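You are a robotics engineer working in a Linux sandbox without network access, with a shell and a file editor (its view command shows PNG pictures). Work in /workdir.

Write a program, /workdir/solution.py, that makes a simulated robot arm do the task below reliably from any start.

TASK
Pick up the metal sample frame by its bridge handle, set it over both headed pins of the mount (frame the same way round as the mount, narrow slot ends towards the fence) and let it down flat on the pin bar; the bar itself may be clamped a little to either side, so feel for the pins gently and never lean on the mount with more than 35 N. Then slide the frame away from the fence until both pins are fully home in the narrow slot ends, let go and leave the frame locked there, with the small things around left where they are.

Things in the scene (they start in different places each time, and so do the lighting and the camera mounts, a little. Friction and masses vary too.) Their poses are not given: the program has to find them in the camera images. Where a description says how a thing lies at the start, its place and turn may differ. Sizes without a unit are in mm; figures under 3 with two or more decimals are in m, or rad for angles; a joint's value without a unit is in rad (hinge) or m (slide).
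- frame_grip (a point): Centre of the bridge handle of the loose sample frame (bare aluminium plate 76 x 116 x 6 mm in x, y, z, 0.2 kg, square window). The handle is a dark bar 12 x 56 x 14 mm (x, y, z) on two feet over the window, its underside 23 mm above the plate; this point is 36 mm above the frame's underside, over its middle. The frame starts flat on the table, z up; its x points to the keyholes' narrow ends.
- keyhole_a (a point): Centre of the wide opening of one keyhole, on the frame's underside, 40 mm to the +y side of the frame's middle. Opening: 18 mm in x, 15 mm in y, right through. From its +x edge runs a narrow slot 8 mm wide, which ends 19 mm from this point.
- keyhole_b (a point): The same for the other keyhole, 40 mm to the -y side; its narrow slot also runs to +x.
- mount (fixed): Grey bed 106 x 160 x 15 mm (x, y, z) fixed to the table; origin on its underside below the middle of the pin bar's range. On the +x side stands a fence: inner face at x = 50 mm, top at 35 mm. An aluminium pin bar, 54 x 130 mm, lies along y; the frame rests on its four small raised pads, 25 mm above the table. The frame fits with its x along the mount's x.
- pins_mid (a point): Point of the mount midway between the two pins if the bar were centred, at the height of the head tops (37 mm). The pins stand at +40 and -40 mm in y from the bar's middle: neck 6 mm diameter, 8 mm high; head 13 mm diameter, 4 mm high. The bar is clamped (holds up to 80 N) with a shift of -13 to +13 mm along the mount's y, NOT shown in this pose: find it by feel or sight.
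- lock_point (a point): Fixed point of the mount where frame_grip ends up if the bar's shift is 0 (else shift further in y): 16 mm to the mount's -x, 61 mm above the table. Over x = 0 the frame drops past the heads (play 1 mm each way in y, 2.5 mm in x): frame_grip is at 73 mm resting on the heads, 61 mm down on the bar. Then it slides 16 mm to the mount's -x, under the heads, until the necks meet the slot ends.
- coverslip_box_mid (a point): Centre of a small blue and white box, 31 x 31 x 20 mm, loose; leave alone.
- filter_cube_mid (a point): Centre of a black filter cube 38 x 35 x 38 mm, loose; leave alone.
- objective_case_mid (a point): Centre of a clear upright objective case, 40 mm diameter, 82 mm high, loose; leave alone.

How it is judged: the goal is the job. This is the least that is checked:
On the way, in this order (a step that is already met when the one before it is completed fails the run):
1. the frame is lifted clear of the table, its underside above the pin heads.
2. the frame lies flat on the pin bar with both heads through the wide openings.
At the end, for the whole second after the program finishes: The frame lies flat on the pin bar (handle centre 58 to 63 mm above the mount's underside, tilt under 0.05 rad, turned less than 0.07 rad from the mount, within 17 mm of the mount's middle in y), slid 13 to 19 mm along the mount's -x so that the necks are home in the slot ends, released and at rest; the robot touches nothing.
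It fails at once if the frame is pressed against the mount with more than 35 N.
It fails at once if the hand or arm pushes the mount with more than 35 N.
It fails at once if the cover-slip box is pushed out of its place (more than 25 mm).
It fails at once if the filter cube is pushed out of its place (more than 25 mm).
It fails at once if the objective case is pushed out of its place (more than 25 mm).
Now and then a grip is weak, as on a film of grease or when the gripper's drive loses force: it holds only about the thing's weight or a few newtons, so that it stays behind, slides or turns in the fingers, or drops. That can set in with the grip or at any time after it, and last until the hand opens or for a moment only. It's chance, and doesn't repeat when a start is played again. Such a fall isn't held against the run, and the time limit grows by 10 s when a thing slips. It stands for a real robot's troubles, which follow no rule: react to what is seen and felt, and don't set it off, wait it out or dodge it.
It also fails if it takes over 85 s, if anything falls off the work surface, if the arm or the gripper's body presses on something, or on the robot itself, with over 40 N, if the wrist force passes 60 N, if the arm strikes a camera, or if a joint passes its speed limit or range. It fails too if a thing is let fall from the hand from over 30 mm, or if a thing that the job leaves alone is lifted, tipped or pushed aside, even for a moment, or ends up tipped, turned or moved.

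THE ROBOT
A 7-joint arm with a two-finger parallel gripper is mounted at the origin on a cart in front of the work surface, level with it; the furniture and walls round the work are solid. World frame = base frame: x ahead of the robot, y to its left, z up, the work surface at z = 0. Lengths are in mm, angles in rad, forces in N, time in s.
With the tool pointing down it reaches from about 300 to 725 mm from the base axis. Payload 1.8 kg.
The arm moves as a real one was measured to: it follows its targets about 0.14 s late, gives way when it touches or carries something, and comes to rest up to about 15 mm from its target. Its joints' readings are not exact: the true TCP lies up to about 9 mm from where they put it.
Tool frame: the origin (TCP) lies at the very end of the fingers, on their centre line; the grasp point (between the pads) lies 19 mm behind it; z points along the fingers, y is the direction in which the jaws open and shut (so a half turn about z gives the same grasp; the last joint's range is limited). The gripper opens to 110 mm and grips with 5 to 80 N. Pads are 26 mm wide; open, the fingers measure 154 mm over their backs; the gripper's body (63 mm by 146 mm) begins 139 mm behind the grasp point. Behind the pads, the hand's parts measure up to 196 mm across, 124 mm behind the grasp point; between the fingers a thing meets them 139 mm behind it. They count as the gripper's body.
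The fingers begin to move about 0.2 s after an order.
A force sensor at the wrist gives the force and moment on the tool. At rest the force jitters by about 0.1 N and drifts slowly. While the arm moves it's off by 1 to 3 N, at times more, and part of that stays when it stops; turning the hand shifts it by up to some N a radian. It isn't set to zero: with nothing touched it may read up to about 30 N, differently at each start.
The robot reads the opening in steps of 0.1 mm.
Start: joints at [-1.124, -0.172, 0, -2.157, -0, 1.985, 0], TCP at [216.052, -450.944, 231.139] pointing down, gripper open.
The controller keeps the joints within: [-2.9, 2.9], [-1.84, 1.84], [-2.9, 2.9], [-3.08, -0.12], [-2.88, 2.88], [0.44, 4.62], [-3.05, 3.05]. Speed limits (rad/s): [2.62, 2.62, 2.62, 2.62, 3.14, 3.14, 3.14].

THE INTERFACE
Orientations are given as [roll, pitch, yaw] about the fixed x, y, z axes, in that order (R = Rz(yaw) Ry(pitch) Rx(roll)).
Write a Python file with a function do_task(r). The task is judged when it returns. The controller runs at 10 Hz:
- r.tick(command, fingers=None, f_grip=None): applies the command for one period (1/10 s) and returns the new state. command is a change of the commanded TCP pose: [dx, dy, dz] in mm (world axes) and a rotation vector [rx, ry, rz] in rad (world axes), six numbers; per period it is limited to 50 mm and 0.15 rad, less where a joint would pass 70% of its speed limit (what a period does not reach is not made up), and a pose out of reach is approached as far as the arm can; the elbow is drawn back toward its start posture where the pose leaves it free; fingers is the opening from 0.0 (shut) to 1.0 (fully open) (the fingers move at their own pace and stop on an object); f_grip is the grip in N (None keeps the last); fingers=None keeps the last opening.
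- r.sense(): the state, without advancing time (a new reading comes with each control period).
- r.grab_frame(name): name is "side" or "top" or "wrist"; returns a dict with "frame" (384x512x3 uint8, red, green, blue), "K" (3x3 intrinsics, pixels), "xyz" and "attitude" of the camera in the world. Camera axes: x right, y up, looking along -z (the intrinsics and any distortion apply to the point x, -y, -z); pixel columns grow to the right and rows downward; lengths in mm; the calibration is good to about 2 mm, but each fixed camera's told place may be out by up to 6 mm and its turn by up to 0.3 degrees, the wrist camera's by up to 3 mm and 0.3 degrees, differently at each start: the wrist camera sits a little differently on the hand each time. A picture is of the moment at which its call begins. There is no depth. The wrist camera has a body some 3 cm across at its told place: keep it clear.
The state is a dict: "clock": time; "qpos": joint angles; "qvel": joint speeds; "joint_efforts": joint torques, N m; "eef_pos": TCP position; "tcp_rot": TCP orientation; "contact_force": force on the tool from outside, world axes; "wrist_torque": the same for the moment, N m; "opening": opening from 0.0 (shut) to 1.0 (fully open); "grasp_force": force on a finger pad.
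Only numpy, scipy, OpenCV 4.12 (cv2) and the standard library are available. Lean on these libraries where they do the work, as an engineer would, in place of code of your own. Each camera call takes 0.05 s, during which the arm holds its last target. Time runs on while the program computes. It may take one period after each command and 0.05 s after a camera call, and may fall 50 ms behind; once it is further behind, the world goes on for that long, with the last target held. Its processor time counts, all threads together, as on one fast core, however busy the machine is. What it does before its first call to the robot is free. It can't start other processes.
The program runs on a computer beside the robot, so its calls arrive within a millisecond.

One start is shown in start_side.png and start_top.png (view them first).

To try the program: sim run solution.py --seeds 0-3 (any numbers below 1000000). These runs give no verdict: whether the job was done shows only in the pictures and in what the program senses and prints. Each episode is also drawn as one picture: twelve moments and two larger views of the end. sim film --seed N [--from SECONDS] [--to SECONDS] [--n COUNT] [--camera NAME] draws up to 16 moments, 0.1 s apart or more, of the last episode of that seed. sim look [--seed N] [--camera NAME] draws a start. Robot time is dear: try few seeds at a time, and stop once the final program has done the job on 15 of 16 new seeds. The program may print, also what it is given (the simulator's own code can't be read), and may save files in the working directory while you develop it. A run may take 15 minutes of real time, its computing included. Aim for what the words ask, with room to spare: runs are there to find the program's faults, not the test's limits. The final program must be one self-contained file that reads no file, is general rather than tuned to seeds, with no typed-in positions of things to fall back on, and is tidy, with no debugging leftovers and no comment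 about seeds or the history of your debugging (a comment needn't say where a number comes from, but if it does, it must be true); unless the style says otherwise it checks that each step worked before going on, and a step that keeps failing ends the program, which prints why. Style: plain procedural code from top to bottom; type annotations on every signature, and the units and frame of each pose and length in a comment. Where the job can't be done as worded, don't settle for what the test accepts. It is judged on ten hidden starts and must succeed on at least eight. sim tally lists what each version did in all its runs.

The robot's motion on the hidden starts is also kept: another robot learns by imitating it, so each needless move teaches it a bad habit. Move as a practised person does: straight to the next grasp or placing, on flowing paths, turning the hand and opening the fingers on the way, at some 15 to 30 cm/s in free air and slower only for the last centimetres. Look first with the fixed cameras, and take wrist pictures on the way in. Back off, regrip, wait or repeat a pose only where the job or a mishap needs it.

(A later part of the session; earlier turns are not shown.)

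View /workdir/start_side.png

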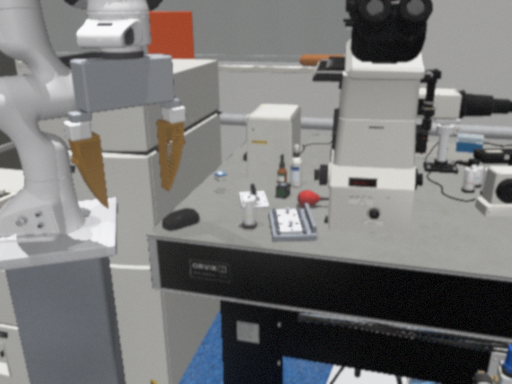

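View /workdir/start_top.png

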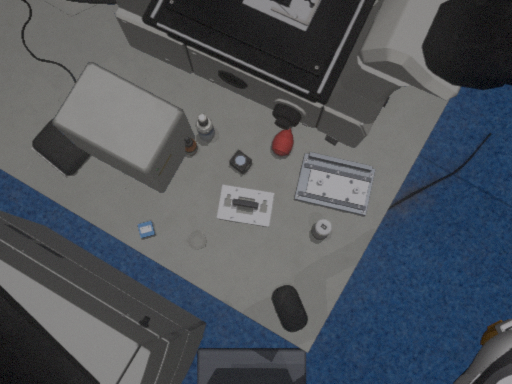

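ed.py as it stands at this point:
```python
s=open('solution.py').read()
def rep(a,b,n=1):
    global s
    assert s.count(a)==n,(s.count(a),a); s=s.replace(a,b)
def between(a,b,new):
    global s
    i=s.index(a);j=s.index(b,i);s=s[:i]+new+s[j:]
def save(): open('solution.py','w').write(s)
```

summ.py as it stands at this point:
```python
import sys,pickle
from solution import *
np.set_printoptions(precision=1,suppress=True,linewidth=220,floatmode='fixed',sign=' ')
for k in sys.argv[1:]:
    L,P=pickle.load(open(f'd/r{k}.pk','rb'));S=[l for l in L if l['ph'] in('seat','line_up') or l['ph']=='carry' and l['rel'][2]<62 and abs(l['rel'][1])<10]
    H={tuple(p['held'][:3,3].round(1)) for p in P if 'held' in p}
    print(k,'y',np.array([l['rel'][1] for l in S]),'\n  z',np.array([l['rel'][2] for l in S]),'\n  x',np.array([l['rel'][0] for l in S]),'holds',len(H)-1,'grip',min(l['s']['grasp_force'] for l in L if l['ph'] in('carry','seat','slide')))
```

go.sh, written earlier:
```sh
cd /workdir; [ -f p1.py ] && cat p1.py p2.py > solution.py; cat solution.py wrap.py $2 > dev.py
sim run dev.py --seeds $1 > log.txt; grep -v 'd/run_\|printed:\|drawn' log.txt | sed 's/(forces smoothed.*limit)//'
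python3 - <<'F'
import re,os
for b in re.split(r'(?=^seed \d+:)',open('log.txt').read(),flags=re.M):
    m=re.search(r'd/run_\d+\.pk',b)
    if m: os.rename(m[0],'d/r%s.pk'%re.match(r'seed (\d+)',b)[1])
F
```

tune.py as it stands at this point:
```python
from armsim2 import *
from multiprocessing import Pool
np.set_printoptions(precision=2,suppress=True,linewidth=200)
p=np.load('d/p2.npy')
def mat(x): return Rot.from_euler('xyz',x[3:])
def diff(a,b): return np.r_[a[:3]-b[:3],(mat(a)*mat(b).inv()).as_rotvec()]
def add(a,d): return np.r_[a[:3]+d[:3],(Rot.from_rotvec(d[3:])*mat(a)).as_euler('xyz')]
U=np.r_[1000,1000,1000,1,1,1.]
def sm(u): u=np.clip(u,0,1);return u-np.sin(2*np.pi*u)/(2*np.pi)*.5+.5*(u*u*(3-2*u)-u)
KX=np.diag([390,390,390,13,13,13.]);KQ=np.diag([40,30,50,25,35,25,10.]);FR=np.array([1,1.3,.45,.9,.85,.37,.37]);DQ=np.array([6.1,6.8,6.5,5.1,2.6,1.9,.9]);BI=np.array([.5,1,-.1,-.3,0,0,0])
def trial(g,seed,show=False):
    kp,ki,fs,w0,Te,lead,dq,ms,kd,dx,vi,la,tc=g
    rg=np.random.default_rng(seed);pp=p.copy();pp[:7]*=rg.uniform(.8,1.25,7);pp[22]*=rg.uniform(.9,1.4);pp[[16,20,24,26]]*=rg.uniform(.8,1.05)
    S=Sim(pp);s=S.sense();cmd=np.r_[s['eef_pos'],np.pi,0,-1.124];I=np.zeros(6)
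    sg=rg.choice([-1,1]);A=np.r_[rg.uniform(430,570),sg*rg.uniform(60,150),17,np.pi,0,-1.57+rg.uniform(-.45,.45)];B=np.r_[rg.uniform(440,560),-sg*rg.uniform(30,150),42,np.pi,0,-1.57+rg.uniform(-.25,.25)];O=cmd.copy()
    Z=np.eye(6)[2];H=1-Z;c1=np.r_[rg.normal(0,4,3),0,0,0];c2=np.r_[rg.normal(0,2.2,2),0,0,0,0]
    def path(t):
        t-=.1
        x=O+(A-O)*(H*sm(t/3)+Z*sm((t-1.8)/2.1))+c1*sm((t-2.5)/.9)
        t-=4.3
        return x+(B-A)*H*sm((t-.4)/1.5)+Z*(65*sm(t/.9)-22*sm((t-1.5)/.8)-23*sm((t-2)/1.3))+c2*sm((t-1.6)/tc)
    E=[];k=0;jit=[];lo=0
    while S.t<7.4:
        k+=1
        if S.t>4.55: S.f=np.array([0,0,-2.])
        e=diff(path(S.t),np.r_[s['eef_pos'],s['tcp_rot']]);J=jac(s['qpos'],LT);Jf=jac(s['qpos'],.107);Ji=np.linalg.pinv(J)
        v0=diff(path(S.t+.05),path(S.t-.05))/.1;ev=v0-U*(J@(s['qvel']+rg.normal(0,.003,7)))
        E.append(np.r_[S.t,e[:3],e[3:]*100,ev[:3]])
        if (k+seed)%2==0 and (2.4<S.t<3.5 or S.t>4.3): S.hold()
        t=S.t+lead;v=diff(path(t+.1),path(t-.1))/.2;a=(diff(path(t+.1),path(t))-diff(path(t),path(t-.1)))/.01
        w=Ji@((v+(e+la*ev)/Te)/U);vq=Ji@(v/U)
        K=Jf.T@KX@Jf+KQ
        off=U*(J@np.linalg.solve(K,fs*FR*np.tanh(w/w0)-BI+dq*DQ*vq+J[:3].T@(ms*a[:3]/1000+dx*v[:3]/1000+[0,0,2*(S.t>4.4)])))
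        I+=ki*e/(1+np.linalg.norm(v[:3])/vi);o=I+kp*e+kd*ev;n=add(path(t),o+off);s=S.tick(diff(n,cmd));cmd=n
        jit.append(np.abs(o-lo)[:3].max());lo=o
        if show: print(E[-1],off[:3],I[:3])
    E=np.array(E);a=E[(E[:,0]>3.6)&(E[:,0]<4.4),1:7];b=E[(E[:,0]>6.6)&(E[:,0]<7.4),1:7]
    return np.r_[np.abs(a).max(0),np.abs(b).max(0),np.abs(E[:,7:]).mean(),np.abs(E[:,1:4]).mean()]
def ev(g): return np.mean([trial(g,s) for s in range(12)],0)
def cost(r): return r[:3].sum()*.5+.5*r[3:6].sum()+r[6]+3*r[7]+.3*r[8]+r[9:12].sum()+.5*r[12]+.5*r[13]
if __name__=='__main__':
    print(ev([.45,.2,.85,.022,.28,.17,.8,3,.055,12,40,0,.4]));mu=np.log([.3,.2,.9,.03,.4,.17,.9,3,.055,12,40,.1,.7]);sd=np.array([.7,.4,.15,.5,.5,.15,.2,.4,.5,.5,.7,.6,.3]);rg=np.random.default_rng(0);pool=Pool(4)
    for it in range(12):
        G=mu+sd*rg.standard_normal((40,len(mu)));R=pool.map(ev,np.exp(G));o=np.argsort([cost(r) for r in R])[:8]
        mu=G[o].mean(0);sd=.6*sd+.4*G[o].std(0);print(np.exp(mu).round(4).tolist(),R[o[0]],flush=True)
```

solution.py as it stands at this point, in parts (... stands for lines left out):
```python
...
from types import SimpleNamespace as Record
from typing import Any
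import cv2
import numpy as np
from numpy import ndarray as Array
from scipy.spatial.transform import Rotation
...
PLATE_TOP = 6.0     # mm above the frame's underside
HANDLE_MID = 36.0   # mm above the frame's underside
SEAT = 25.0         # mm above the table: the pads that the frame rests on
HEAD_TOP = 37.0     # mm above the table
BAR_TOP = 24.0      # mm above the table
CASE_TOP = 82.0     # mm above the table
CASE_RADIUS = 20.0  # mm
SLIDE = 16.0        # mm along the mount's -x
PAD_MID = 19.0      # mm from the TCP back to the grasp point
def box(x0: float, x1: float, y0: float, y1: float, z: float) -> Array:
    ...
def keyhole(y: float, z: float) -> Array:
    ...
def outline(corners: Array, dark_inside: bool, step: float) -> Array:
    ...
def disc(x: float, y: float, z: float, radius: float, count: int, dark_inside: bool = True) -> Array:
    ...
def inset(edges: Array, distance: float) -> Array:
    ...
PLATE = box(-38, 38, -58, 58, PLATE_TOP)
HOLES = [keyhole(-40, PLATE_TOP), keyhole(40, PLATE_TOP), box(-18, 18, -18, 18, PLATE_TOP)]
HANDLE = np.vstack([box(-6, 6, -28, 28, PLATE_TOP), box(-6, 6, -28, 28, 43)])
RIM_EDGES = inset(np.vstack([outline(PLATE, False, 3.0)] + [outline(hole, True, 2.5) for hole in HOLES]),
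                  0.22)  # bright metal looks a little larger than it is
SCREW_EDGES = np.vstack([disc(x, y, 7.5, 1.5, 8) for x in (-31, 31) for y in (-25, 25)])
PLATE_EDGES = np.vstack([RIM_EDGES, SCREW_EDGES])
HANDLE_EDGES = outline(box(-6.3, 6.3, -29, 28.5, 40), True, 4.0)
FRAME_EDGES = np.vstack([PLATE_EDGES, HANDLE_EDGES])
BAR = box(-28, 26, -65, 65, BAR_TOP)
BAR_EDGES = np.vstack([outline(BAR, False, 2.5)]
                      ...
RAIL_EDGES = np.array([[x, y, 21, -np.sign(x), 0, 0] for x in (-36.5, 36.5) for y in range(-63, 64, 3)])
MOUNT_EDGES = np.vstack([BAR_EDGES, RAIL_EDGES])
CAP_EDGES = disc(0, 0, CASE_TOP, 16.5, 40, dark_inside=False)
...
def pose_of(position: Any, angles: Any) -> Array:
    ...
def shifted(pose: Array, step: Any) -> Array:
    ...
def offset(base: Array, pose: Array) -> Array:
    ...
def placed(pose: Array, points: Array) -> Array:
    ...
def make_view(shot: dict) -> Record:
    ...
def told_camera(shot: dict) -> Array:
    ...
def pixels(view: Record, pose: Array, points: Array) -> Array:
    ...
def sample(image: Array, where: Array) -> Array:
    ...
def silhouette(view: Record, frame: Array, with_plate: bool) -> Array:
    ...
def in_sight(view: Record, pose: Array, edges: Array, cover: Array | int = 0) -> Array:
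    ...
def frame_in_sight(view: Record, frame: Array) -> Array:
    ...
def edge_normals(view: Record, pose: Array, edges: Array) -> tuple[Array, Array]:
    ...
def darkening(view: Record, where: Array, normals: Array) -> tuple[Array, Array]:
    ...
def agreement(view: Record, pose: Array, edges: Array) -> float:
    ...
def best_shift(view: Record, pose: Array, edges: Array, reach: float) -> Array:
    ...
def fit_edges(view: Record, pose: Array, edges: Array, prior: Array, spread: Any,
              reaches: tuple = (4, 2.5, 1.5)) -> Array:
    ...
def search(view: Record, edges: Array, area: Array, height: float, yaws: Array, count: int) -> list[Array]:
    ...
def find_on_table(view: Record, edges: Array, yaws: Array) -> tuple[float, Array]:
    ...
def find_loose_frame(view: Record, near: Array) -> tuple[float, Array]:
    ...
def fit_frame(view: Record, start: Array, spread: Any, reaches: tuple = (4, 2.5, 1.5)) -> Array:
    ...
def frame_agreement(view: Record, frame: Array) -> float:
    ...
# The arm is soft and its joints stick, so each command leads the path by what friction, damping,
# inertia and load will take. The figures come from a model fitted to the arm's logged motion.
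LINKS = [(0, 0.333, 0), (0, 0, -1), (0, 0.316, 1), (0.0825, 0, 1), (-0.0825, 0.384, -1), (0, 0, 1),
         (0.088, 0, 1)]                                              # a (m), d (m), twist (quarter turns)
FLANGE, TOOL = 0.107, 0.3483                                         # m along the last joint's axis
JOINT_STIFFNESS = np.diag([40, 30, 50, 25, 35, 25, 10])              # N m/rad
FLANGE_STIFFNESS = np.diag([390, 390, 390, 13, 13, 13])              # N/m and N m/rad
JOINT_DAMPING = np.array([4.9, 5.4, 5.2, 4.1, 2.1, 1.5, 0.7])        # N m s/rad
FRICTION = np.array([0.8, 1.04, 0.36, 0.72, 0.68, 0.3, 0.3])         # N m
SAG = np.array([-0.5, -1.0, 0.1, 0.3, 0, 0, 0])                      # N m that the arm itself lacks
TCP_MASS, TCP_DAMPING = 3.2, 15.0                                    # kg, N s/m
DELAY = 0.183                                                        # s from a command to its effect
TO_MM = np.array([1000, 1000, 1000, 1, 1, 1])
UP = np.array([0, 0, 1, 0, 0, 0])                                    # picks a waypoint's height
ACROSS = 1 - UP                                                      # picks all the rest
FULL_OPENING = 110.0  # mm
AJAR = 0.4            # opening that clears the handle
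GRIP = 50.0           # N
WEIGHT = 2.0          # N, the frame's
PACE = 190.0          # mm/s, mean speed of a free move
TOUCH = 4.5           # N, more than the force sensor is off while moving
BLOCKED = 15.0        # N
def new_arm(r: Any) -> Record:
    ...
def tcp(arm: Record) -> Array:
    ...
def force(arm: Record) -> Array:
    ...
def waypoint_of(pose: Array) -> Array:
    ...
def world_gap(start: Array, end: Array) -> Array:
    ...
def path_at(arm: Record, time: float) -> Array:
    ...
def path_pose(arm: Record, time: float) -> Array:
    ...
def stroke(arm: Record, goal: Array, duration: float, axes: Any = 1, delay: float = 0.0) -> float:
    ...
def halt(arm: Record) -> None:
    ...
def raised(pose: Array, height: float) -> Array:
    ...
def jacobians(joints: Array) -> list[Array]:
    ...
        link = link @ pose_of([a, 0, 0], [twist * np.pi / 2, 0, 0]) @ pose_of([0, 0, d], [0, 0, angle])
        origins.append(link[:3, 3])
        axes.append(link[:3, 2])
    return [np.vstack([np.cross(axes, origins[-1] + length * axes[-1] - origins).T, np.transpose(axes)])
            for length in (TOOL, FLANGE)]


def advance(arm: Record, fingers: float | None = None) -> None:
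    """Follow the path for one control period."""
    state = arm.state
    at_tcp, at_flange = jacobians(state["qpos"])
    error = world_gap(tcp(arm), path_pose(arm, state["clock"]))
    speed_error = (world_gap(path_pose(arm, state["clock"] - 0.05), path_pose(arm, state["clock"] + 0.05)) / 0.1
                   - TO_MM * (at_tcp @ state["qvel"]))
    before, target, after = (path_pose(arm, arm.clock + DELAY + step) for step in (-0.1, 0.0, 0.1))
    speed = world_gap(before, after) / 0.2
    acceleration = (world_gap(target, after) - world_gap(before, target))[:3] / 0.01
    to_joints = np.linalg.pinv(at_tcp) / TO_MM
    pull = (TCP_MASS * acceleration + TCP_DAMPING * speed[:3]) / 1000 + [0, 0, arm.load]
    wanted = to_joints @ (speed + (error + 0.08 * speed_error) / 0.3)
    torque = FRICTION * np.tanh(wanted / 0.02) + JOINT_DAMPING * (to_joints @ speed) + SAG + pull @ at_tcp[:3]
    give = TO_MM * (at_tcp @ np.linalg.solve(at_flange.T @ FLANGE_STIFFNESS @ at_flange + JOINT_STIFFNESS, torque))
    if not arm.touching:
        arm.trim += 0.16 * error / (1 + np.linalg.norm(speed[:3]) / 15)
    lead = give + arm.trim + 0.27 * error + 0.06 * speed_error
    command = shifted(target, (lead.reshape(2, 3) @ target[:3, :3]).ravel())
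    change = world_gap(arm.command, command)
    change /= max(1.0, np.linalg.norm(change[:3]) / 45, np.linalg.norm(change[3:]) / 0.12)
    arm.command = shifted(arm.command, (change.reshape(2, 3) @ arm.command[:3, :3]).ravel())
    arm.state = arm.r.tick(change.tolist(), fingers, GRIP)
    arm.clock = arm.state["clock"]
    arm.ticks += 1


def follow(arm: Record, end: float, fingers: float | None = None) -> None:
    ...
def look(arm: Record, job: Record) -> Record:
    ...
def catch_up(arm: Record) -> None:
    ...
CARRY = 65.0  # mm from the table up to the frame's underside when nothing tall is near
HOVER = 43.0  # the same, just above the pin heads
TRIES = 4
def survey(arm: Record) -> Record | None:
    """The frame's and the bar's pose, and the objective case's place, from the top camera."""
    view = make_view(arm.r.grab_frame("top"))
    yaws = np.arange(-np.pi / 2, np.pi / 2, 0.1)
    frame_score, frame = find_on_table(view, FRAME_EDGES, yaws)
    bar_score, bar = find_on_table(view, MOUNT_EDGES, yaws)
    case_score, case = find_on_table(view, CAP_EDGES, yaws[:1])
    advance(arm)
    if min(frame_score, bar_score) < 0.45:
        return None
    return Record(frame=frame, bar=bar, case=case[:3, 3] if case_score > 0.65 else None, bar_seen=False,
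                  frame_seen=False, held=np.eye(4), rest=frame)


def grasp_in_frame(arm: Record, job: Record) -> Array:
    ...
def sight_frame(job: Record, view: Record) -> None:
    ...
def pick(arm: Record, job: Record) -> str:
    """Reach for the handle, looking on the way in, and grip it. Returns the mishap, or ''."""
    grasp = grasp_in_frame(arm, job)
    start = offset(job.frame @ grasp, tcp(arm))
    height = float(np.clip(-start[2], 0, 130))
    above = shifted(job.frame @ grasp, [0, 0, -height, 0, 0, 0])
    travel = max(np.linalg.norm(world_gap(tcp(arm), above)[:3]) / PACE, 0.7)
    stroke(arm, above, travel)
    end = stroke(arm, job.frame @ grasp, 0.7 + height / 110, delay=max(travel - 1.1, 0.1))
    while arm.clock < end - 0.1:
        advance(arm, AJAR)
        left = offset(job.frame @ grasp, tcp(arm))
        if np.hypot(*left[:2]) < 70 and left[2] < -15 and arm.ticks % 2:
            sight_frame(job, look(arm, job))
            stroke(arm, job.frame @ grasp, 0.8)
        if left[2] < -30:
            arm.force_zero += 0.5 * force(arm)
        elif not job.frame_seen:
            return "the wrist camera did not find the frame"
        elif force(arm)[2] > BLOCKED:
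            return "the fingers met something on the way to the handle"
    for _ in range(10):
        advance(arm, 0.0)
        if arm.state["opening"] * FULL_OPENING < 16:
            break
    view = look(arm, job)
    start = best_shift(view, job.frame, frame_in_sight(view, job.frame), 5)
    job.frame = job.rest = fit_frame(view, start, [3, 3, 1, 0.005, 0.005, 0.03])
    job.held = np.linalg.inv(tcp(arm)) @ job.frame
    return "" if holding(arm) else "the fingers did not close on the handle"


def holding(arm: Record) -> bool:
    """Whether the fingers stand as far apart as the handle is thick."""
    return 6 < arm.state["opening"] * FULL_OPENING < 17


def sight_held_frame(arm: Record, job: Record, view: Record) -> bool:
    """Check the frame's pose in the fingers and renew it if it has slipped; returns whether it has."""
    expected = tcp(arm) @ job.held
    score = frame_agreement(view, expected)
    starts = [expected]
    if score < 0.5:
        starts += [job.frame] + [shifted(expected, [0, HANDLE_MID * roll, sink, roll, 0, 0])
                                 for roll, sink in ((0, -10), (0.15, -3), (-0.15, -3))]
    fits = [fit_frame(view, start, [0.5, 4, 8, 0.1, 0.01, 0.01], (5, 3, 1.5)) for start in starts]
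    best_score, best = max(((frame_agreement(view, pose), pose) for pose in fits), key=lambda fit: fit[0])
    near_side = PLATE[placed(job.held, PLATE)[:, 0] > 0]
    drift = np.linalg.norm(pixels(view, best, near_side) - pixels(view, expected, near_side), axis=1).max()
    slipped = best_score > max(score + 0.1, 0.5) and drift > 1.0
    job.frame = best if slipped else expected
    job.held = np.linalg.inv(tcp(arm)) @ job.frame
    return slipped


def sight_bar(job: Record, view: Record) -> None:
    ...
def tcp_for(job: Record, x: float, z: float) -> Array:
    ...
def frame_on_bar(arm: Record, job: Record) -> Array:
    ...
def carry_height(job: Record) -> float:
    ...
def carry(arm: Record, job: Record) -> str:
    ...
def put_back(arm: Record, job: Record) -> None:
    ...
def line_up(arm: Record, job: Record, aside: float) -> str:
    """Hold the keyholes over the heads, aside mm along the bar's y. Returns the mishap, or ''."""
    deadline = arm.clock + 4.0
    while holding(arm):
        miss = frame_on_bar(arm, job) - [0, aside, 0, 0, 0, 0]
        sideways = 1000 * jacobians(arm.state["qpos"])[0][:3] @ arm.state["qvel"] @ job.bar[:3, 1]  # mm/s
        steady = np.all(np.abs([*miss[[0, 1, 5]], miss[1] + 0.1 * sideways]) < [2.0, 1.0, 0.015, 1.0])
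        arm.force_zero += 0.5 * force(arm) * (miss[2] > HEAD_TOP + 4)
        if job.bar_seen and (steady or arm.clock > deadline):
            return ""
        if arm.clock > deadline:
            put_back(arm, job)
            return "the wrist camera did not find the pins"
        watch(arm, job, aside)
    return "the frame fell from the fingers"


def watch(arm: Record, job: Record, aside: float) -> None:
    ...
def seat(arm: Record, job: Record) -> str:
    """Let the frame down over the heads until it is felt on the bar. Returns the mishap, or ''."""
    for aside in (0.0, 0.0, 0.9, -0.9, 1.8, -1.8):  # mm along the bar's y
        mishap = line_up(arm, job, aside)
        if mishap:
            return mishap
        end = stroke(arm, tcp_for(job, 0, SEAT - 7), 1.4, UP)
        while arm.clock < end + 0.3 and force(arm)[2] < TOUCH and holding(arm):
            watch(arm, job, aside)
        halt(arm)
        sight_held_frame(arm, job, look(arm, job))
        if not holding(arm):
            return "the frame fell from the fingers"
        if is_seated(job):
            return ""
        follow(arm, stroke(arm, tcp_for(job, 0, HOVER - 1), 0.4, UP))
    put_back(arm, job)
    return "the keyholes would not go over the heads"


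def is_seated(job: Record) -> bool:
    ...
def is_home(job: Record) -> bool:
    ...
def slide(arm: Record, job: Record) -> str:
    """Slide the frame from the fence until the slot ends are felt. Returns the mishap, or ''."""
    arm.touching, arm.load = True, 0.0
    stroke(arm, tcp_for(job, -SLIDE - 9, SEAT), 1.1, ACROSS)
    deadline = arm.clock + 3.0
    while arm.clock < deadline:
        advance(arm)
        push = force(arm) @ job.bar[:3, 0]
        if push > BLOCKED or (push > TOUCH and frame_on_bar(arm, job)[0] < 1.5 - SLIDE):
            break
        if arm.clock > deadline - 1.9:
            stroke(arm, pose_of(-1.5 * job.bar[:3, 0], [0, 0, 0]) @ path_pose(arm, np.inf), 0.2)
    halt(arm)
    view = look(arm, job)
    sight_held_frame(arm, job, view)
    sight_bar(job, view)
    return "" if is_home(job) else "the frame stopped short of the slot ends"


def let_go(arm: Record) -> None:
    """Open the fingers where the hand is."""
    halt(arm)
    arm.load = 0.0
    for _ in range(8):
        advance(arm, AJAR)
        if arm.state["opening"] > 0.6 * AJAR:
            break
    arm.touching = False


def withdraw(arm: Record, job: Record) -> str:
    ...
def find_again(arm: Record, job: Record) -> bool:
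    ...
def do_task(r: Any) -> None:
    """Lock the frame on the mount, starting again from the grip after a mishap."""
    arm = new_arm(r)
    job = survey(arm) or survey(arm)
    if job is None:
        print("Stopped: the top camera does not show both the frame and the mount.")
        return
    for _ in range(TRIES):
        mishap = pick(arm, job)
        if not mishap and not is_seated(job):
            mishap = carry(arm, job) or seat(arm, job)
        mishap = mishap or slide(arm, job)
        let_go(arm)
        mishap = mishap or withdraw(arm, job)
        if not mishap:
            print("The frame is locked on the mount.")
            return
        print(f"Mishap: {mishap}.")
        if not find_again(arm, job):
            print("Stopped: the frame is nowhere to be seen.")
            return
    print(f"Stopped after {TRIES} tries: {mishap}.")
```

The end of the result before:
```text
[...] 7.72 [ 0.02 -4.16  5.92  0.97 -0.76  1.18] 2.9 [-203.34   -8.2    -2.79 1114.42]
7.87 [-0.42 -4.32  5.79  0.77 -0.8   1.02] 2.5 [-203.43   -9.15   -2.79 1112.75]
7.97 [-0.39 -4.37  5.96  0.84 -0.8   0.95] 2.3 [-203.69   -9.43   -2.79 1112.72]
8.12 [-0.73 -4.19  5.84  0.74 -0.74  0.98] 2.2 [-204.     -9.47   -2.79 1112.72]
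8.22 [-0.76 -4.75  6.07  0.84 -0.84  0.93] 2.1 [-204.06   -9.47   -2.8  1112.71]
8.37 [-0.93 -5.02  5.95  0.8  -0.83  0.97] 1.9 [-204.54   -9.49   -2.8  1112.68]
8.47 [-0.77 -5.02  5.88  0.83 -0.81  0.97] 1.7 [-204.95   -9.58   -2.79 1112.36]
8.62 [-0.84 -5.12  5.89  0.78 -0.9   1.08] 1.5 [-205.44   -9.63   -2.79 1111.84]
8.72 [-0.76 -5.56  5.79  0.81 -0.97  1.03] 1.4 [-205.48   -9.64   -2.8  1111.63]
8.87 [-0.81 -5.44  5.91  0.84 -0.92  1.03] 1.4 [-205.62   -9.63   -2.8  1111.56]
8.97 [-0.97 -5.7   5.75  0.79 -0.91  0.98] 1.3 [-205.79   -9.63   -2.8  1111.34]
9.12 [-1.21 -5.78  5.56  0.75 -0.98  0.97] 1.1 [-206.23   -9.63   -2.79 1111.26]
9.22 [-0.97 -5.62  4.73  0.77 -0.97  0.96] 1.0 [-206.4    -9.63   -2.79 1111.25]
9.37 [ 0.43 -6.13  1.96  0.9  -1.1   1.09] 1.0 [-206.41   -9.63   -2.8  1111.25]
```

```bash
cd /workdir; export OMP_NUM_THREADS=1 OPENBLAS_NUM_THREADS=1; timeout 3000 python3 armsim2.py 0 1 2 4 5 6 8 9 10; python3 - <<'E'
s=open('tune.py').read()
s=s.replace("vi,la,tc=g","vi,la,f1,b1,f3,kl=g;tc=.6;FR=FR0*np.r_[f1,1,f3,1,1,1,1];BI=BI0*np.r_[b1,1,1,1,1,1,1]").replace("FR=np.array","FR0=np.array").replace("BI=np.array([.5,1,-.1","BI0=np.array([.6,1,-.2")
s=s.replace("pp[:7]*=rg.uniform(.8,1.25,7)","pp[:7]*=rg.uniform(.9,1.15,7)").replace("rg.uniform(.9,1.4)","rg.uniform(.95,1.25)").replace("rg.uniform(.8,1.05)","rg.uniform(.9,1.05)")
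s=s.replace("c2*sm((t-1.6)/tc)","c2*sm((t-(1.4 if sg>0 else 1.7))/tc)").replace("sg=rg.choice([-1,1])","sg=(1,-1)[seed//2%2]")
s=s.replace("b=E[(E[:,0]>6.6)&(E[:,0]<7.4),1:7]","b=E[(E[:,0]>6.7)&(E[:,0]<7.4),1:7]").replace("3*r[7]","5*r[7]").replace("I+=ki*e/","I=I*(1-kl*min(1,np.linalg.norm(v[:3])/100));I+=ki*e/")
i=s.index("print(ev([");j=s.index(";rg=np.random.default_rng(0)")
s=s[:i]+"print(ev([.27,.16,.8,.02,.3,.183,.8,3.2,.06,15,15,.08,1,1,1,1e-3]));mu=np.log([.35,.22,.88,.02,.3,.18,.85,3.2,.06,15,25,.08,1.2,1.2,1.1,.05]);sd=np.array([.5,.4,.1,.4,.4,.08,.15,.3,.4,.3,.7,.5,.25,.35,.35,1])"+s[j:]
s=s.replace("range(12)],0)","range(16)],0)").replace("(40,len","(48,len").replace("[:8]","[:10]")
open('tune.py','w').write(s)
E
python3 tune.py
```

```text
[ 0.97   1.205  0.467  0.857  0.826  0.376  0.353  0.625  0.905 -0.249 -0.267 -0.037  0.072 -0.017  0.028  0.477  0.745  0.08   0.864  1.001  0.66   0.913  0.05   0.793  3.524  2.589  2.729  1.561
  0.554  0.625  0.242] [0.454 0.535 0.568 0.168 0.116 0.065 0.234 0.226 0.318 0.259]
[0.58 1.86 1.06 0.33 0.34 0.35 0.64 0.9  1.15 0.23 0.13 0.26 6.01 1.43]
[0.3407, 0.2325, 0.8396, 0.0214, 0.3218, 0.1806, 0.777, 2.6629, 0.0712, 16.9067, 18.9568, 0.0916, 0.9915, 0.9474, 0.8003, 0.0529] [0.66 1.72 0.91 0.33 0.29 0.32 0.63 0.88 1.18 0.19 0.14 0.25 5.94 1.15]
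[0.2617, 0.2629, 0.8557, 0.0211, 0.342, 0.1796, 0.753, 2.5919, 0.0689, 17.0299, 24.2511, 0.0877, 0.883, 1.0032, 0.7591, 0.0598] [0.6  1.7  1.06 0.37 0.32 0.34 0.77 0.72 1.23 0.25 0.14 0.25 6.21 1.55]
[0.1858, 0.2376, 0.8627, 0.0192, 0.3286, 0.177, 0.7894, 2.4914, 0.0704, 16.4902, 28.4972, 0.0843, 0.7322, 0.9227, 0.5856, 0.0898] [0.7  1.42 1.05 0.37 0.25 0.34 0.52 0.78 1.12 0.17 0.14 0.22 6.   1.57]
[0.1701, 0.275, 0.8545, 0.0168, 0.3131, 0.1809, 0.7336, 2.3178, 0.0649, 16.1141, 30.5032, 0.1026, 0.6692, 0.9507, 0.519, 0.1432] [0.62 1.45 1.08 0.32 0.31 0.26 0.76 0.7  1.   0.17 0.14 0.23 5.94 1.14]
[0.1709, 0.2525, 0.8428, 0.0144, 0.3813, 0.1806, 0.7248, 2.3558, 0.0674, 15.5459, 36.0747, 0.1231, 0.6378, 0.9041, 0.44, 0.2256] [0.54 1.35 1.26 0.38 0.32 0.31 0.67 0.65 1.31 0.23 0.14 0.3  5.97 1.22]
[0.1602, 0.2573, 0.8351, 0.0151, 0.3988, 0.1797, 0.7512, 2.1996, 0.0686, 15.6926, 37.8656, 0.1124, 0.5756, 0.8946, 0.461, 0.2209] [0.55 1.52 1.14 0.37 0.3  0.28 0.64 0.6  1.2  0.2  0.13 0.26 6.04 1.34]
[0.1419, 0.289, 0.8225, 0.0154, 0.327, 0.1852, 0.7383, 2.1141, 0.0636, 15.9937, 37.5744, 0.113, 0.5636, 0.8307, 0.4677, 0.2019] [0.52 1.08 1.03 0.37 0.32 0.29 0.81 0.63 0.82 0.2  0.14 0.29 6.07 1.42]
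[0.1478, 0.2801, 0.8042, 0.0156, 0.3339, 0.185, 0.7085, 1.9877, 0.0567, 15.7682, 41.3421, 0.1297, 0.5471, 0.8178, 0.5242, 0.2653] [0.53 1.36 1.   0.35 0.26 0.27 0.52 0.7  0.96 0.15 0.12 0.19 5.98 1.37]
[0.1671, 0.3324, 0.7928, 0.0162, 0.3182, 0.1857, 0.7272, 1.9226, 0.0613, 14.9825, 45.3815, 0.1587, 0.5289, 0.745, 0.5208, 0.2664] [0.52 1.04 0.96 0.39 0.3  0.33 0.82 0.6  0.9  0.21 0.13 0.26 5.92 1.31]
[0.1415, 0.3499, 0.7869, 0.0158, 0.3077, 0.186, 0.7139, 1.8275, 0.0604, 15.1413, 48.3977, 0.1737, 0.5447, 0.734, 0.5367, 0.2908] [0.52 1.05 0.98 0.38 0.26 0.29 0.72 0.6  0.79 0.17 0.13 0.27 6.07 1.39]
[0.1231, 0.3579, 0.7902, 0.0158, 0.3015, 0.1872, 0.722, 1.8378, 0.0581, 15.2467, 49.9059, 0.1663, 0.5234, 0.7262, 0.5655, 0.3293] [0.5  1.06 1.05 0.36 0.28 0.3  0.77 0.57 0.97 0.2  0.13 0.25 6.14 1.23]
[0.1052, 0.3682, 0.7937, 0.0155, 0.299, 0.186, 0.7224, 1.7749, 0.0624, 14.532, 60.1991, 0.1649, 0.4946, 0.7093, 0.5857, 0.2998] [0.52 1.02 1.08 0.36 0.27 0.28 0.72 0.59 0.88 0.18 0.13 0.26 6.04 1.27]
```

```bash
cd /workdir; python3 - <<'E'
from ed import *
between("JOINT_DAMPING =","TO_MM =",'''JOINT_DAMPING = np.array([4.4, 4.9, 4.7, 3.7, 1.9, 1.4, 0.65])       # N m s/rad
FRICTION = np.array([0.47, 1.03, 0.2, 0.71, 0.67, 0.29, 0.29])       # N m
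SAG = np.array([-0.48, -1.0, 0.2, 0.3, 0, 0, 0])                     # N m that the arm itself lacks
TCP_MASS, TCP_DAMPING = 1.9, 15.0                                    # kg, N s/m
DELAY = 0.186                                                        # s from a command to its effect
''')
rep("0.08 * speed_error) / 0.3)","0.16 * speed_error) / 0.31)");rep("wanted / 0.02)","wanted / 0.016)")
rep('''        arm.trim += 0.16 * error / (1 + np.linalg.norm(speed[:3]) / 15)
''','''        pace = np.linalg.norm(speed[:3])  # the trim builds up at low speed and fades at high
        arm.trim = arm.trim * (1 - 0.29 * min(1.0, pace / 100)) + 0.34 * error / (1 + pace / 48)
''')
rep("0.27 * error","0.15 * error")
rep("return 6 < arm","return 3.5 < arm")
rep("[0.5, 4, 8, 0.1, 0.01, 0.01]","[1.5, 4, 8, 0.1, 0.02, 0.01]")
rep("[2.0, 1.0, 0.015, 1.0]","[2.0, 1.2, 0.015, 1.2]")
rep('''        sideways = 1000 * jacobians(arm.state["qpos"])[0][:3] @ arm.state["qvel"] @ job.bar[:3, 1]  # mm/s
''','''        sideways = velocity(arm) @ job.bar[:3, 1]
''')
rep('''def advance(arm''','''def velocity(arm: Record) -> Array:
    """The TCP's velocity (mm/s, world axes)."""
    return 1000 * jacobians(arm.state["qpos"])[0][:3] @ arm.state["qvel"]


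def advance(arm''')
rep("SEAT - 7), 1.4","SEAT - 7), 1.3")
between("    stroke(arm, tcp_for(job, -SLIDE - 9","\n\ndef let_go",'''    end = stroke(arm, tcp_for(job, -SLIDE - 12, SEAT), 1.15, ACROSS)
    while arm.clock < end + 1.5 and holding(arm):
        advance(arm)
        push = force(arm) @ job.bar[:3, 0]
        stalled = abs(velocity(arm) @ job.bar[:3, 0]) < 6
        if stalled and push > 3.0 and frame_on_bar(arm, job)[0] < 1.2 - SLIDE:
            return ""
        if push > BLOCKED:
            break
        if arm.clock > end - 0.3:  # lean on a little further
            stroke(arm, pose_of(-1.5 * job.bar[:3, 0], [0, 0, 0]) @ path_pose(arm, np.inf), 0.2)
    return "the slot ends were not felt where they should be"
''')
rep('''    halt(arm)
    arm.load = 0.0
''','''    halt(arm)
    arm.load = 0.0
    job.frame = tcp(arm) @ job.held if job.gripped and holding(arm) else job.frame
    job.gripped = False
''')
rep("def let_go(arm: Record)","def let_go(arm: Record, job: Record)");rep("let_go(arm)","let_go(arm, job)")
rep("frame_seen=False, held","frame_seen=False, gripped=False, held")
rep('''    return "" if holding(arm) else "the fingers did not''','''    job.gripped = holding(arm)
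    return "" if job.gripped else "the fingers did not''')
save()
E
cat > fault.sh <<'E'
# seed, distance from bar at which the grip weakens, lowest phase
cat > /workdir/f.py <<F
_S={'on':0}
def _FAULT(c,f,g):
    a,j=_G['arm'],_G.get('job')
    if _S['on']==0 and _G.get('ph') in $3 and np.hypot(*frame_on_bar(a,j)[:2])<$2: _S['on']=1;print('fault',round(a.clock,2))
    if _S['on']==1:
        if f and f>0.1: _S['on']=2
        else: return c,${4:-f},5
    return c,f,g
F
bash /workdir/go.sh $1 f.py
E
bash fault.sh 11 170 "('carry',)"; bash fault.sh 20 90 "('carry',)"; bash fault.sh 23 25 "('carry',)"; python3 summ.py 11 20 23
```

```text
seed 11: ran (11.01 s, 0.26 s of it while the program computed)
  peaks : {'wrist_N': 6.49, 'joint_speed': 0.33}
    fault 5.31
    The frame is locked on the mount.
    survey@0.4 pick@4.2 carry@6.3 line_up@6.3 seat@7.5 slide@8.5 let_go@8.8 withdraw@9.7
    final [-16.071, -0.414, 25.614, 0.0, -0.005, 0.001]
1 run
seed 20: ran (12.01 s, 0.21 s of it while the program computed)
  peaks : {'wrist_N': 5.97, 'joint_speed': 0.29}
    fault 6.41
    The frame is locked on the mount.
    survey@0.4 pick@5.2 carry@7.2 line_up@7.2 seat@8.4 slide@9.5 let_go@9.8 withdraw@10.7
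    final [-15.93, -0.845, 24.803, -0.001, -0.011, 0.003]
1 run
seed 23: ran (11.18 s, 0.23 s of it while the program computed)
  peaks : {'wrist_N': 6.48, 'joint_speed': 0.34}
    fault 5.83
    The frame is locked on the mount.
    survey@0.4 pick@4.2 carry@6.2 line_up@6.6 seat@7.6 slide@8.6 let_go@8.9 withdraw@9.9
    final [-16.173, -0.632, 25.562, 0.001, -0.008, -0.001]
1 run
11 y [-6.6 -1.1 -0.4 -0.6 -0.6  0.1  0.2 -0.4 -0.7 -0.1  0.4  0.3] 
  z [ 60.9  56.7  52.9  47.0  44.1  43.3  42.8  40.3  36.8  31.2  27.9  25.2] 
  x [ 5.1  1.3  0.6  0.2  0.2  0.0  0.1  0.8  0.9  0.5  0.5  0.4] holds 1 grip 4.999313950538635
20 y [ 4.0  0.7 -0.1  0.4  1.5  1.2  0.6  0.2 -0.0 -0.1 -0.2 -0.4] 
  z [ 61.4  58.6  45.2  40.8  37.0  37.0  37.0  36.9  35.2  32.1  25.7  24.7] 
  x [ 1.9  1.0  0.4  0.4  0.4  0.3  0.1 -0.0  0.2  0.7  0.0 -0.2] holds 2 grip 4.949232190847397
23 y [-2.2 -0.1 -0.8 -3.4 -3.2 -0.8 -0.2 -1.2 -1.7 -1.6 -1.4 -1.9 -1.7 -1.6] 
  z [ 61.2  56.0  51.1  44.9  43.1  43.0  42.9  42.9  42.6  41.5  39.6  35.4  31.7  26.7] 
  x [ 0.2  1.4  1.5  1.3  0.5  0.3  0.4  0.3  0.8  0.6  0.5  0.8  1.1  0.8] holds 1 grip 4.9890755116939545
```

```bash
cd /workdir; python3 show.py 23 5.8 8.7 | cut -c1-170; cp a.png b.png; python3 show.py 20 6.3 8.5 | cut -c1-170
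```

View /workdir/b.png

```text
5.83 carry [ 565.0   13.8   85.1] e [ 0.5  1.5 -0.6] F [-0.0  0.5  0.1] rel [ 0.8 -9.0 62.6  0.6  0.1 -1.1] o9.5 g50
5.93 carry [ 564.5   20.6   83.6] e [ 0.1  1.0  0.9] F [-1.4 -0.1  1.3] rel [ 0.2 -2.2 61.2  0.3  0.0 -0.3] o11.3 g5
6.08 carry [ 563.9   25.2   78.2] e [-0.4  2.3  2.0] F [ 0.3  0.7  0.5] rel [ 1.4 -0.1 56.0  0.3 -0.1 -0.0] o11.3 g5
6.18 carry [ 564.0   24.5   73.3] e [-0.3  1.6  1.6] F [ 0.7 -1.1  0.3] rel [ 1.5 -0.8 51.1  0.3 -0.1 -0.1] o11.3 g5
6.33 line_ [ 563.8   22.0   66.7] e [-0.2 -1.3 -0.2] F [ 0.4 -0.2 -2.0] rel [ 1.3 -3.4 44.9  0.2  0.1 -0.3] o11.3 g5
6.43 line_ [ 563.1   22.2   64.9] e [-0.5 -1.6 -0.6] F [-0.5  0.3  1.0] rel [ 0.5 -3.2 43.1  0.2  0.2 -0.3] o11.3 g5
6.58 line_ [ 562.8   24.6   64.6] e [-0.1 -0.3 -0.6] F [ 0.1 -0.1 -0.0] rel [ 0.3 -0.8 43.0  0.0  0.2 -0.0] o11.3 g5
6.68 seat  [ 562.9   25.2   64.5] e [ 0.3 -0.1 -0.5] F [-0.0  0.2  0.2] rel [ 0.4 -0.2 42.9 -0.1  0.2  0.1] o11.3 g5
6.83 seat  [ 562.9   24.3   64.2] e [ 0.3 -1.1 -0.5] F [-0.3 -0.0 -0.1] rel [ 0.3 -1.2 42.9 -0.2  0.2  0.2] o11.3 g5
6.93 seat  [ 563.3   23.7   63.9] e [ 0.8 -1.7 -0.3] F [ 0.2 -0.2 -0.1] rel [ 0.8 -1.7 42.6 -0.3 -0.0  0.1] o11.3 g5
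7.08 seat  [ 563.1   24.0   62.6] e [ 0.5 -1.5  0.7] F [-0.0  0.2  0.2] rel [ 0.6 -1.6 41.5 -0.4 -0.1  0.2] o11.3 g5
7.18 seat  [ 562.9   24.1   60.7] e [ 0.4 -1.3  1.1] F [-0.4  0.6  0.3] rel [ 0.5 -1.4 39.6 -0.5 -0.2  0.3] o11.3 g5
7.33 seat  [ 563.2   23.8   56.1] e [ 0.6 -1.7  1.0] F [ 0.0 -0.1  0.1] rel [ 0.8 -1.9 35.4 -0.5 -0.2  0.2] o11.3 g5
7.43 seat  [ 563.4   23.9   52.4] e [ 0.9 -1.5  0.7] F [ 0.9  0.8 -0.6] rel [ 1.1 -1.7 31.7 -0.4 -0.2  0.2] o11.3 g5
7.58 seat  [ 563.1   24.0   47.3] e [ 0.6 -1.5  0.5] F [-2.2  0.6  9.2] rel [ 0.8 -1.6 26.7 -0.4 -0.1  0.2] o11.3 g5
7.73 slide [ 563.1   24.1   47.4] e [-0.0  0.0  0.1] F [-2.9  0.3  8.0] rel [ 0.8 -1.6 26.7 -0.4 -0.1  0.1] o11.3 g5
7.83 slide [ 563.0   24.0   47.5] e [-0.1  0.0  0.2] F [-1.9  0.5  5.5] rel [ 0.7 -1.6 26.8 -0.5 -0.1  0.2] o11.3 g5
7.93 slide [ 562.8   24.1   47.6] e [ 0.2  0.0  0.3] F [ 0.3  0.4  3.5] rel [ 0.5 -1.6 26.9 -0.5 -0.1  0.0] o11.3 g5
8.03 slide [ 562.8   24.1   47.6] e [ 1.6 -0.1  0.3] F [ 1.1  0.5  3.6] rel [ 0.5 -1.6 26.9 -0.4 -0.2 -0.1] o11.3 g5
8.13 slide [ 562.6   24.1   47.6] e [ 3.8 -0.2  0.3] F [ 2.5 -0.3  3.5] rel [ 0.3 -1.5 27.0 -0.4 -0.6 -0.1] o11.3 g5
8.23 slide [ 560.8   24.3   47.8] e [ 5.4 -0.3  0.5] F [ 2.6  0.8  3.2] rel [-1.4 -1.3 27.2 -0.2 -0.8 -0.2] o11.3 g5
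8.33 slide [ 557.4   24.5   48.0] e [ 6.0 -0.4  0.6] F [ 1.8  0.8  2.6] rel [-4.8 -1.2 27.3 -0.1 -0.8 -0.3] o11.3 g5
8.43 slide [ 554.1   24.6   48.3] e [ 7.1 -0.5  1.0] F [ 2.1 -0.2  1.4] rel [-8.0 -1.1 27.6 -0.2 -1.1 -0.3] o11.3 g5
8.53 slide [ 549.4   25.2   47.9] e [ 6.6 -0.2  0.6] F [ 3.1  0.3  2.4] rel [-12.8  -0.6  27.2  -0.0  -1.0  -0.3] o11.3 g5
8.63 slide [ 544.7   25.2   47.4] e [ 5.4 -0.5  0.1] F [ 3.7  0.1  4.5] rel [-17.5  -0.7  26.7  -0.0  -0.8  -0.3] o11.3 g5
pic 5.93 fr 0.88->0.88 [ 0.0 -0.1  0.2 -0.1  0.1 -0.1] bar True 0.76/37 0.68 [ 563.1   26.1    5.5] held [-0.8 -0.6 16.6]
pic 6.18 fr 0.87->0.87 [ 0.1 -0.1  0.3 -0.3  0.0 -0.1] bar True 0.81/37 0.86 [ 563.2   26.2    5.2] held [-0.8 -0.6 16.6]
pic 6.43 fr 0.88->0.88 [ 0.0 -0.1  0.1 -0.0  0.0 -0.1] bar True 0.79/35 0.85 [ 563.1   26.2    4.9] held [-0.8 -0.6 16.6]
pic 6.68 fr 0.88->0.88 [ 0.1 -0.1  0.0 -0.0  0.0 -0.1] bar True 0.86/39 0.76 [ 563.1   26.2    4.7] held [-0.8 -0.6 16.6]
pic 6.93 fr 0.87->0.87 [ 0.1 -0.1  0.1 -0.2 -0.0 -0.1] bar True 0.80/36 0.73 [ 563.1   26.3    4.5] held [-0.8 -0.6 16.6]
pic 7.18 fr 0.88->0.88 [ 0.1 -0.1  0.1 -0.0 -0.0 -0.1] bar True 0.82/36 0.77 [ 563.0   26.4    4.0] held [-0.8 -0.6 16.6]
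pic 7.43 fr 0.88->0.87 [ 0.1  0.0  0.4  2.0  0.0 -0.2] bar True 0.80/35 0.84 [ 562.9   26.3    4.0] held [-0.8 -0.6 16.6]
pic 7.58 fr 0.87->0.87 [ 0.1  0.3  0.9  2.4 -0.2 -0.1] bar True 0.83/37 0.84 [ 562.9   26.3    4.0] held [-0.8 -0.6 16.6]
6.41 carry [ 521.5   21.8   84.6] e [-0.6 -0.9 -0.2] F [-1.1 -1.0 -1.8] rel [13.2 85.8 64.8 -0.2 -0.2  1.0] o9.5 g50
6.51 carry [517.3  -1.3  83.7] e [-0.6 -1.0 -1.0] F [ 0.1 -0.9 -2.5] rel [ 9.6 62.7 64.0 -0.2  0.1  0.9] o11.3 g5
6.66 carry [512.8 -32.1  83.5] e [ 0.3 -1.8 -1.3] F [-0.4 -0.7 -0.5] rel [ 5.7 31.8 63.7 -0.2  0.1  0.5] o11.3 g5
6.76 carry [510.3 -46.7  82.8] e [ 0.5 -1.3 -1.5] F [-0.5 -0.4 -0.3] rel [ 3.4 17.1 63.0 -0.3  0.2  0.4] o11.3 g5
6.91 carry [507.7 -60.7  80.7] e [ 0.4 -1.3 -0.2] F [ 0.3 -1.7 -0.6] rel [ 1.9  4.0 61.4 -0.4  0.1  0.2] o11.3 g5
7.01 carry [506.7 -64.0  77.9] e [ 0.1 -0.8  1.0] F [-0.3 -0.5  1.4] rel [ 1.0  0.7 58.6 -0.4 -0.0  0.1] o11.3 g5
7.16 carry [505.9 -64.3  71.3] e [-0.5 -0.4  1.3] F [ 0.5 -0.1 -0.3] rel [ 0.4 -0.1 45.2 -1.9 -0.2  0.1] o11.3 g5
7.26 seat  [506.0 -63.9  66.8] e [-0.2  0.3  0.8] F [-0.0  0.3 -0.7] rel [ 0.4  0.4 40.8 -1.7 -0.2  0.1] o11.3 g5
7.41 seat  [505.9 -62.9  62.9] e [ 0.0  1.6 -0.7] F [-0.3  0.4 -1.4] rel [ 0.4  1.5 37.0 -1.2  0.0  0.0] o11.3 g5
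7.51 seat  [505.7 -63.2  62.9] e [ 0.1  1.4 -1.4] F [-0.5  0.3 -0.4] rel [ 0.3  1.2 37.0 -0.8 -0.0  0.0] o11.3 g5
7.66 seat  [505.5 -64.1  62.9] e [-0.0  0.5 -2.0] F [ 0.3  0.1 -0.7] rel [ 0.1  0.6 37.0 -0.3 -0.0  0.1] o11.3 g5
7.76 seat  [505.4 -64.6  62.8] e [-0.1  0.0 -0.9] F [-0.0  0.1 -0.4] rel [-0.0  0.2 36.9 -0.2 -0.0  0.0] o11.3 g5
7.91 seat  [505.6 -64.9  61.1] e [ 0.1 -0.2  1.6] F [-0.1  0.4  0.2] rel [ 0.2 -0.0 35.2 -0.1 -0.0 -0.0] o11.3 g5
8.01 seat  [506.1 -64.9  57.9] e [ 0.7 -0.2  1.9] F [-0.4  0.5  0.4] rel [ 0.7 -0.1 32.1 -0.1 -0.2 -0.1] o11.3 g5
8.16 seat  [505.3 -65.0  51.6] e [-0.2 -0.2  0.4] F [-0.2  0.4  0.9] rel [ 0.0 -0.2 25.7 -0.1  0.0 -0.2] o11.3 g5
8.26 seat  [505.0 -65.1  50.6] e [-0.4 -0.3  2.0] F [-3.5  1.4  7.4] rel [-0.2 -0.4 24.7 -0.0  0.1 -0.2] o11.3 g5
8.46 slide [505.0 -65.1  50.6] e [-0.0 -0.0  0.0] F [-3.0  1.2  7.2] rel [-0.3 -0.2 24.4 -0.0  0.1 -0.3] o11.3 g5
pic 6.51 fr 0.85->0.85 [ 0.1 -0.0 -0.0 -0.4 -0.0  0.1] bar False 0.67/55 0.72 [507.4 -63.5   4.4] held [-0.3 -0.9 15.4]
pic 6.76 fr 0.86->0.86 [ 0.1 -0.0 -0.1 -0.5 -0.1  0.1] bar True 0.80/35 0.76 [506.6 -64.5   3.9] held [-0.3 -0.9 15.4]
pic 7.01 fr 0.86->0.86 [-0.0  0.0  0.0  0.4 -0.0  0.0] bar True 0.85/37 0.68 [506.4 -64.6   3.7] held [ 0.2 -0.9 22.3]
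pic 7.26 fr 0.87->0.87 [-0.0  0.1  0.0  0.5  0.0  0.0] bar True 0.74/37 0.74 [506.3 -64.6   3.6] held [ 0.2 -0.9 22.3]
pic 7.51 fr 0.87->0.87 [-0.0  0.0  0.1  0.3  0.0  0.0] bar True 0.74/37 0.60 [506.3 -64.8   3.6] held [ 0.2 -0.9 22.3]
pic 7.76 fr 0.87->0.87 [ 0.0 -0.0  0.0  0.5 -0.0 -0.0] bar True 0.71/38 0.53 [506.3 -64.8   3.5] held [ 0.2 -0.9 22.3]
pic 8.01 fr 0.86->0.86 [ 0.0  0.0  0.0  0.4  0.0  0.0] bar True 0.74/38 0.61 [506.1 -64.7   3.6] held [ 0.2 -0.9 22.3]
pic 8.31 fr 0.84->0.87 [ 0.3  0.4  0.9  2.1 -0.3  0.1] bar True 0.74/36 0.58 [506.1 -64.9   3.9] held [ 0.2 -0.9 22.3]
```

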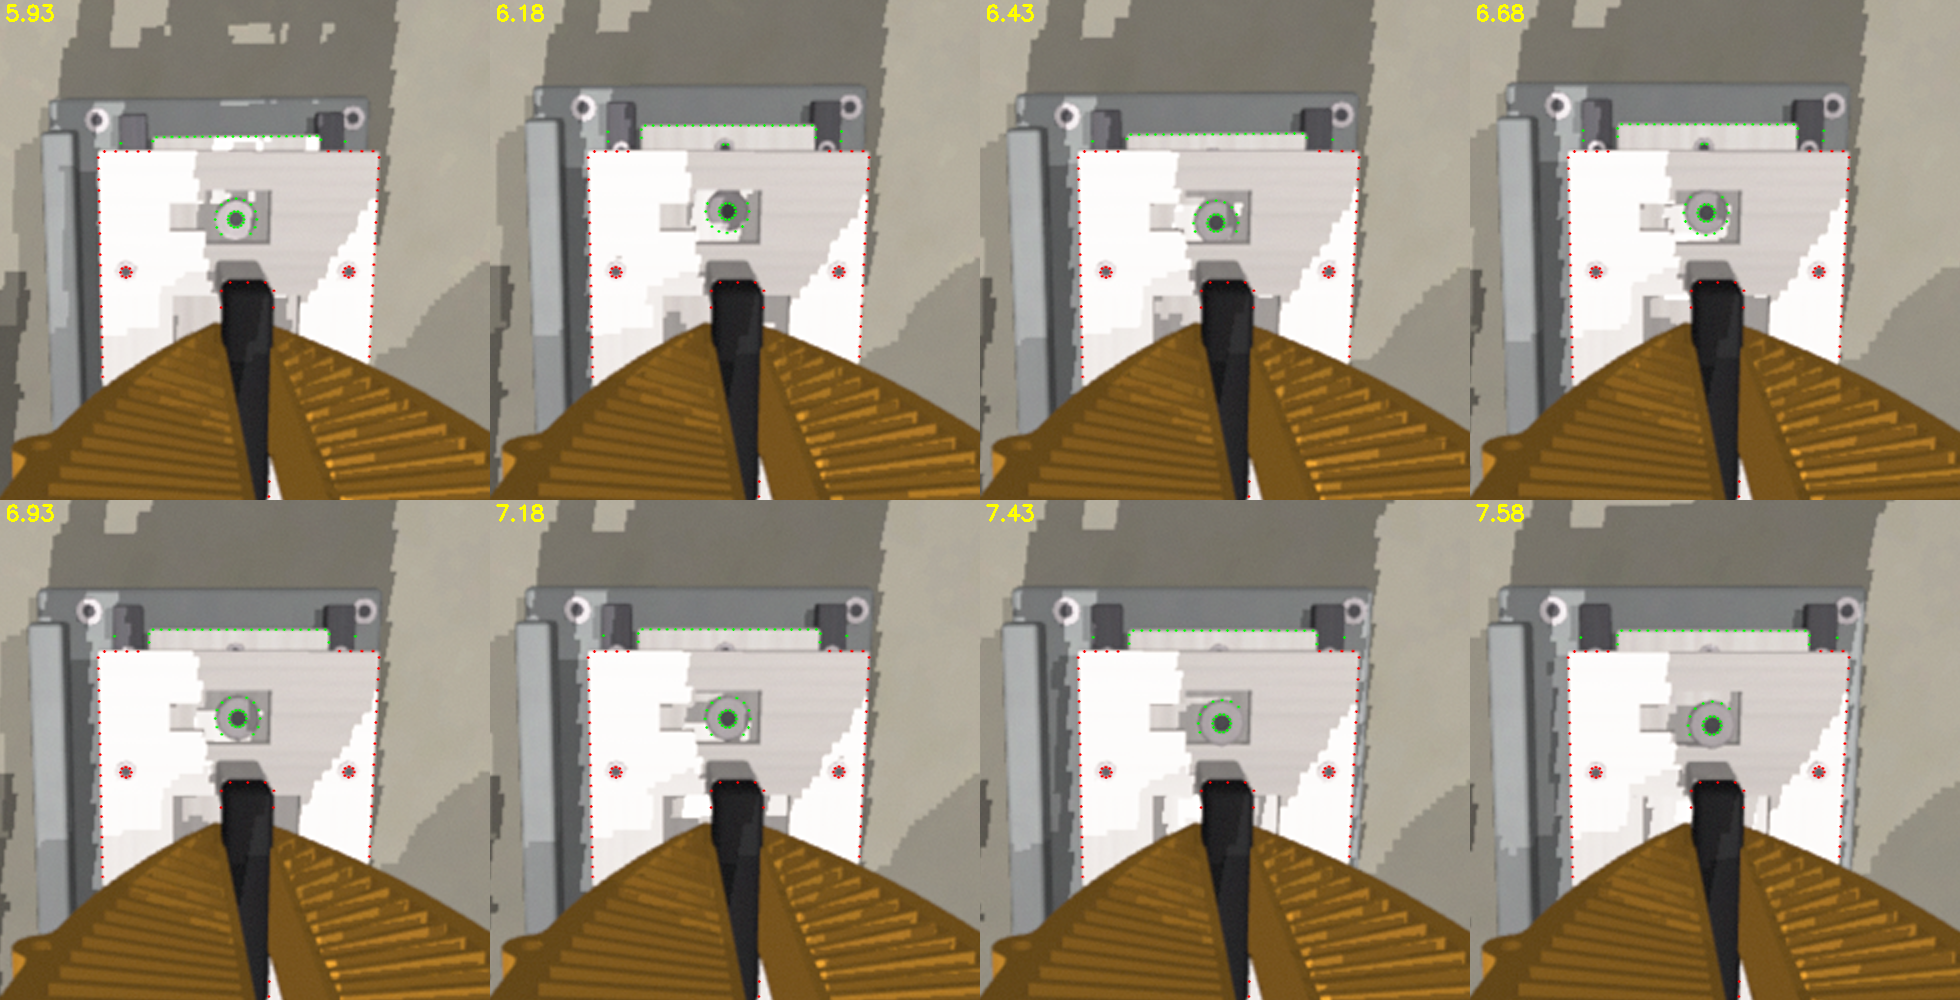

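```bash
cd /workdir; python3 - <<'E'
from ed import *
rep('''    end = stroke(arm, tcp_for(job, -SLIDE - 12, SEAT), 1.15, ACROSS)
''','''    stroke(arm, raised(tcp(arm), -1.5), 0.6, UP)
    end = stroke(arm, tcp_for(job, -SLIDE - 12, SEAT), 1.15, ACROSS)
''')
save()
E
cat > fault.sh <<'E'
cat > /workdir/f.py <<F
_S={'on':0}
def _FAULT(c,f,g):
    a,j=_G['arm'],_G.get('job')
    if _S['on']==0 and _G.get('ph') in $3 and np.hypot(*frame_on_bar(a,j)[:2])<$2: _S['on']=1;print('fault',round(a.clock,2));return c,0.13,5
    if _S['on']==1: _S['on']=2;return c,0.13,5
    if _S['on']==2: _S['on']=3;return c,0.0 if f is None else f,g
    return c,f,g
F
bash /workdir/go.sh $1 f.py
E
bash fault.sh 4 250 "('carry',)"; bash fault.sh 8 160 "('carry',)"; bash fault.sh 2 70 "('carry',)"
```

```text
seed 4: ran (18.29 s, 0.44 s of it while the program computed)
  peaks : {'wrist_N': 7.82, 'joint_speed': 0.25}
    fault 6.09
    Mishap: the frame fell from the fingers.
    The frame is locked on the mount.
    survey@0.4 pick@5.1 carry@6.7[the frame fell from the fingers] let_go@7.1 find_again@8.8 pick@11.2 carry@13.2 line_up@13.6 seat@14.6 slide@15.7 let_go@16.0 withdraw@17.0
    final [-16.357, -0.67, 25.705, -0.0, -0.011, -0.0]
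1 run
seed 8: ran (18.07 s, 0.57 s of it while the program computed)
  peaks : {'wrist_N': 7.81, 'joint_speed': 0.52}
    fault 6.69
    Mishap: the frame fell from the fingers.
    The frame is locked on the mount.
    survey@0.4 pick@5.3 carry@7.3[the frame fell from the fingers] let_go@7.7 find_again@9.5 pick@11.5 carry@13.0 line_up@13.2 seat@14.4 slide@15.5 let_go@15.8 withdraw@16.8
    final [-16.206, 1.006, 25.238, 0.004, -0.009, 0.004]
1 run
seed 2: ran (16.26 s, 0.31 s of it while the program computed)
  peaks : {'wrist_N': 17.94, 'joint_speed': 0.25}
    fault 6.66
    The frame is locked on the mount.
    survey@0.4 pick@5.0 carry@7.3 line_up@8.8 line_up@11.7 seat@12.7 slide@13.7 let_go@14.0 withdraw@15.0
    final [-16.345, 0.691, 26.431, 0.001, -0.009, -0.0]
1 run
```

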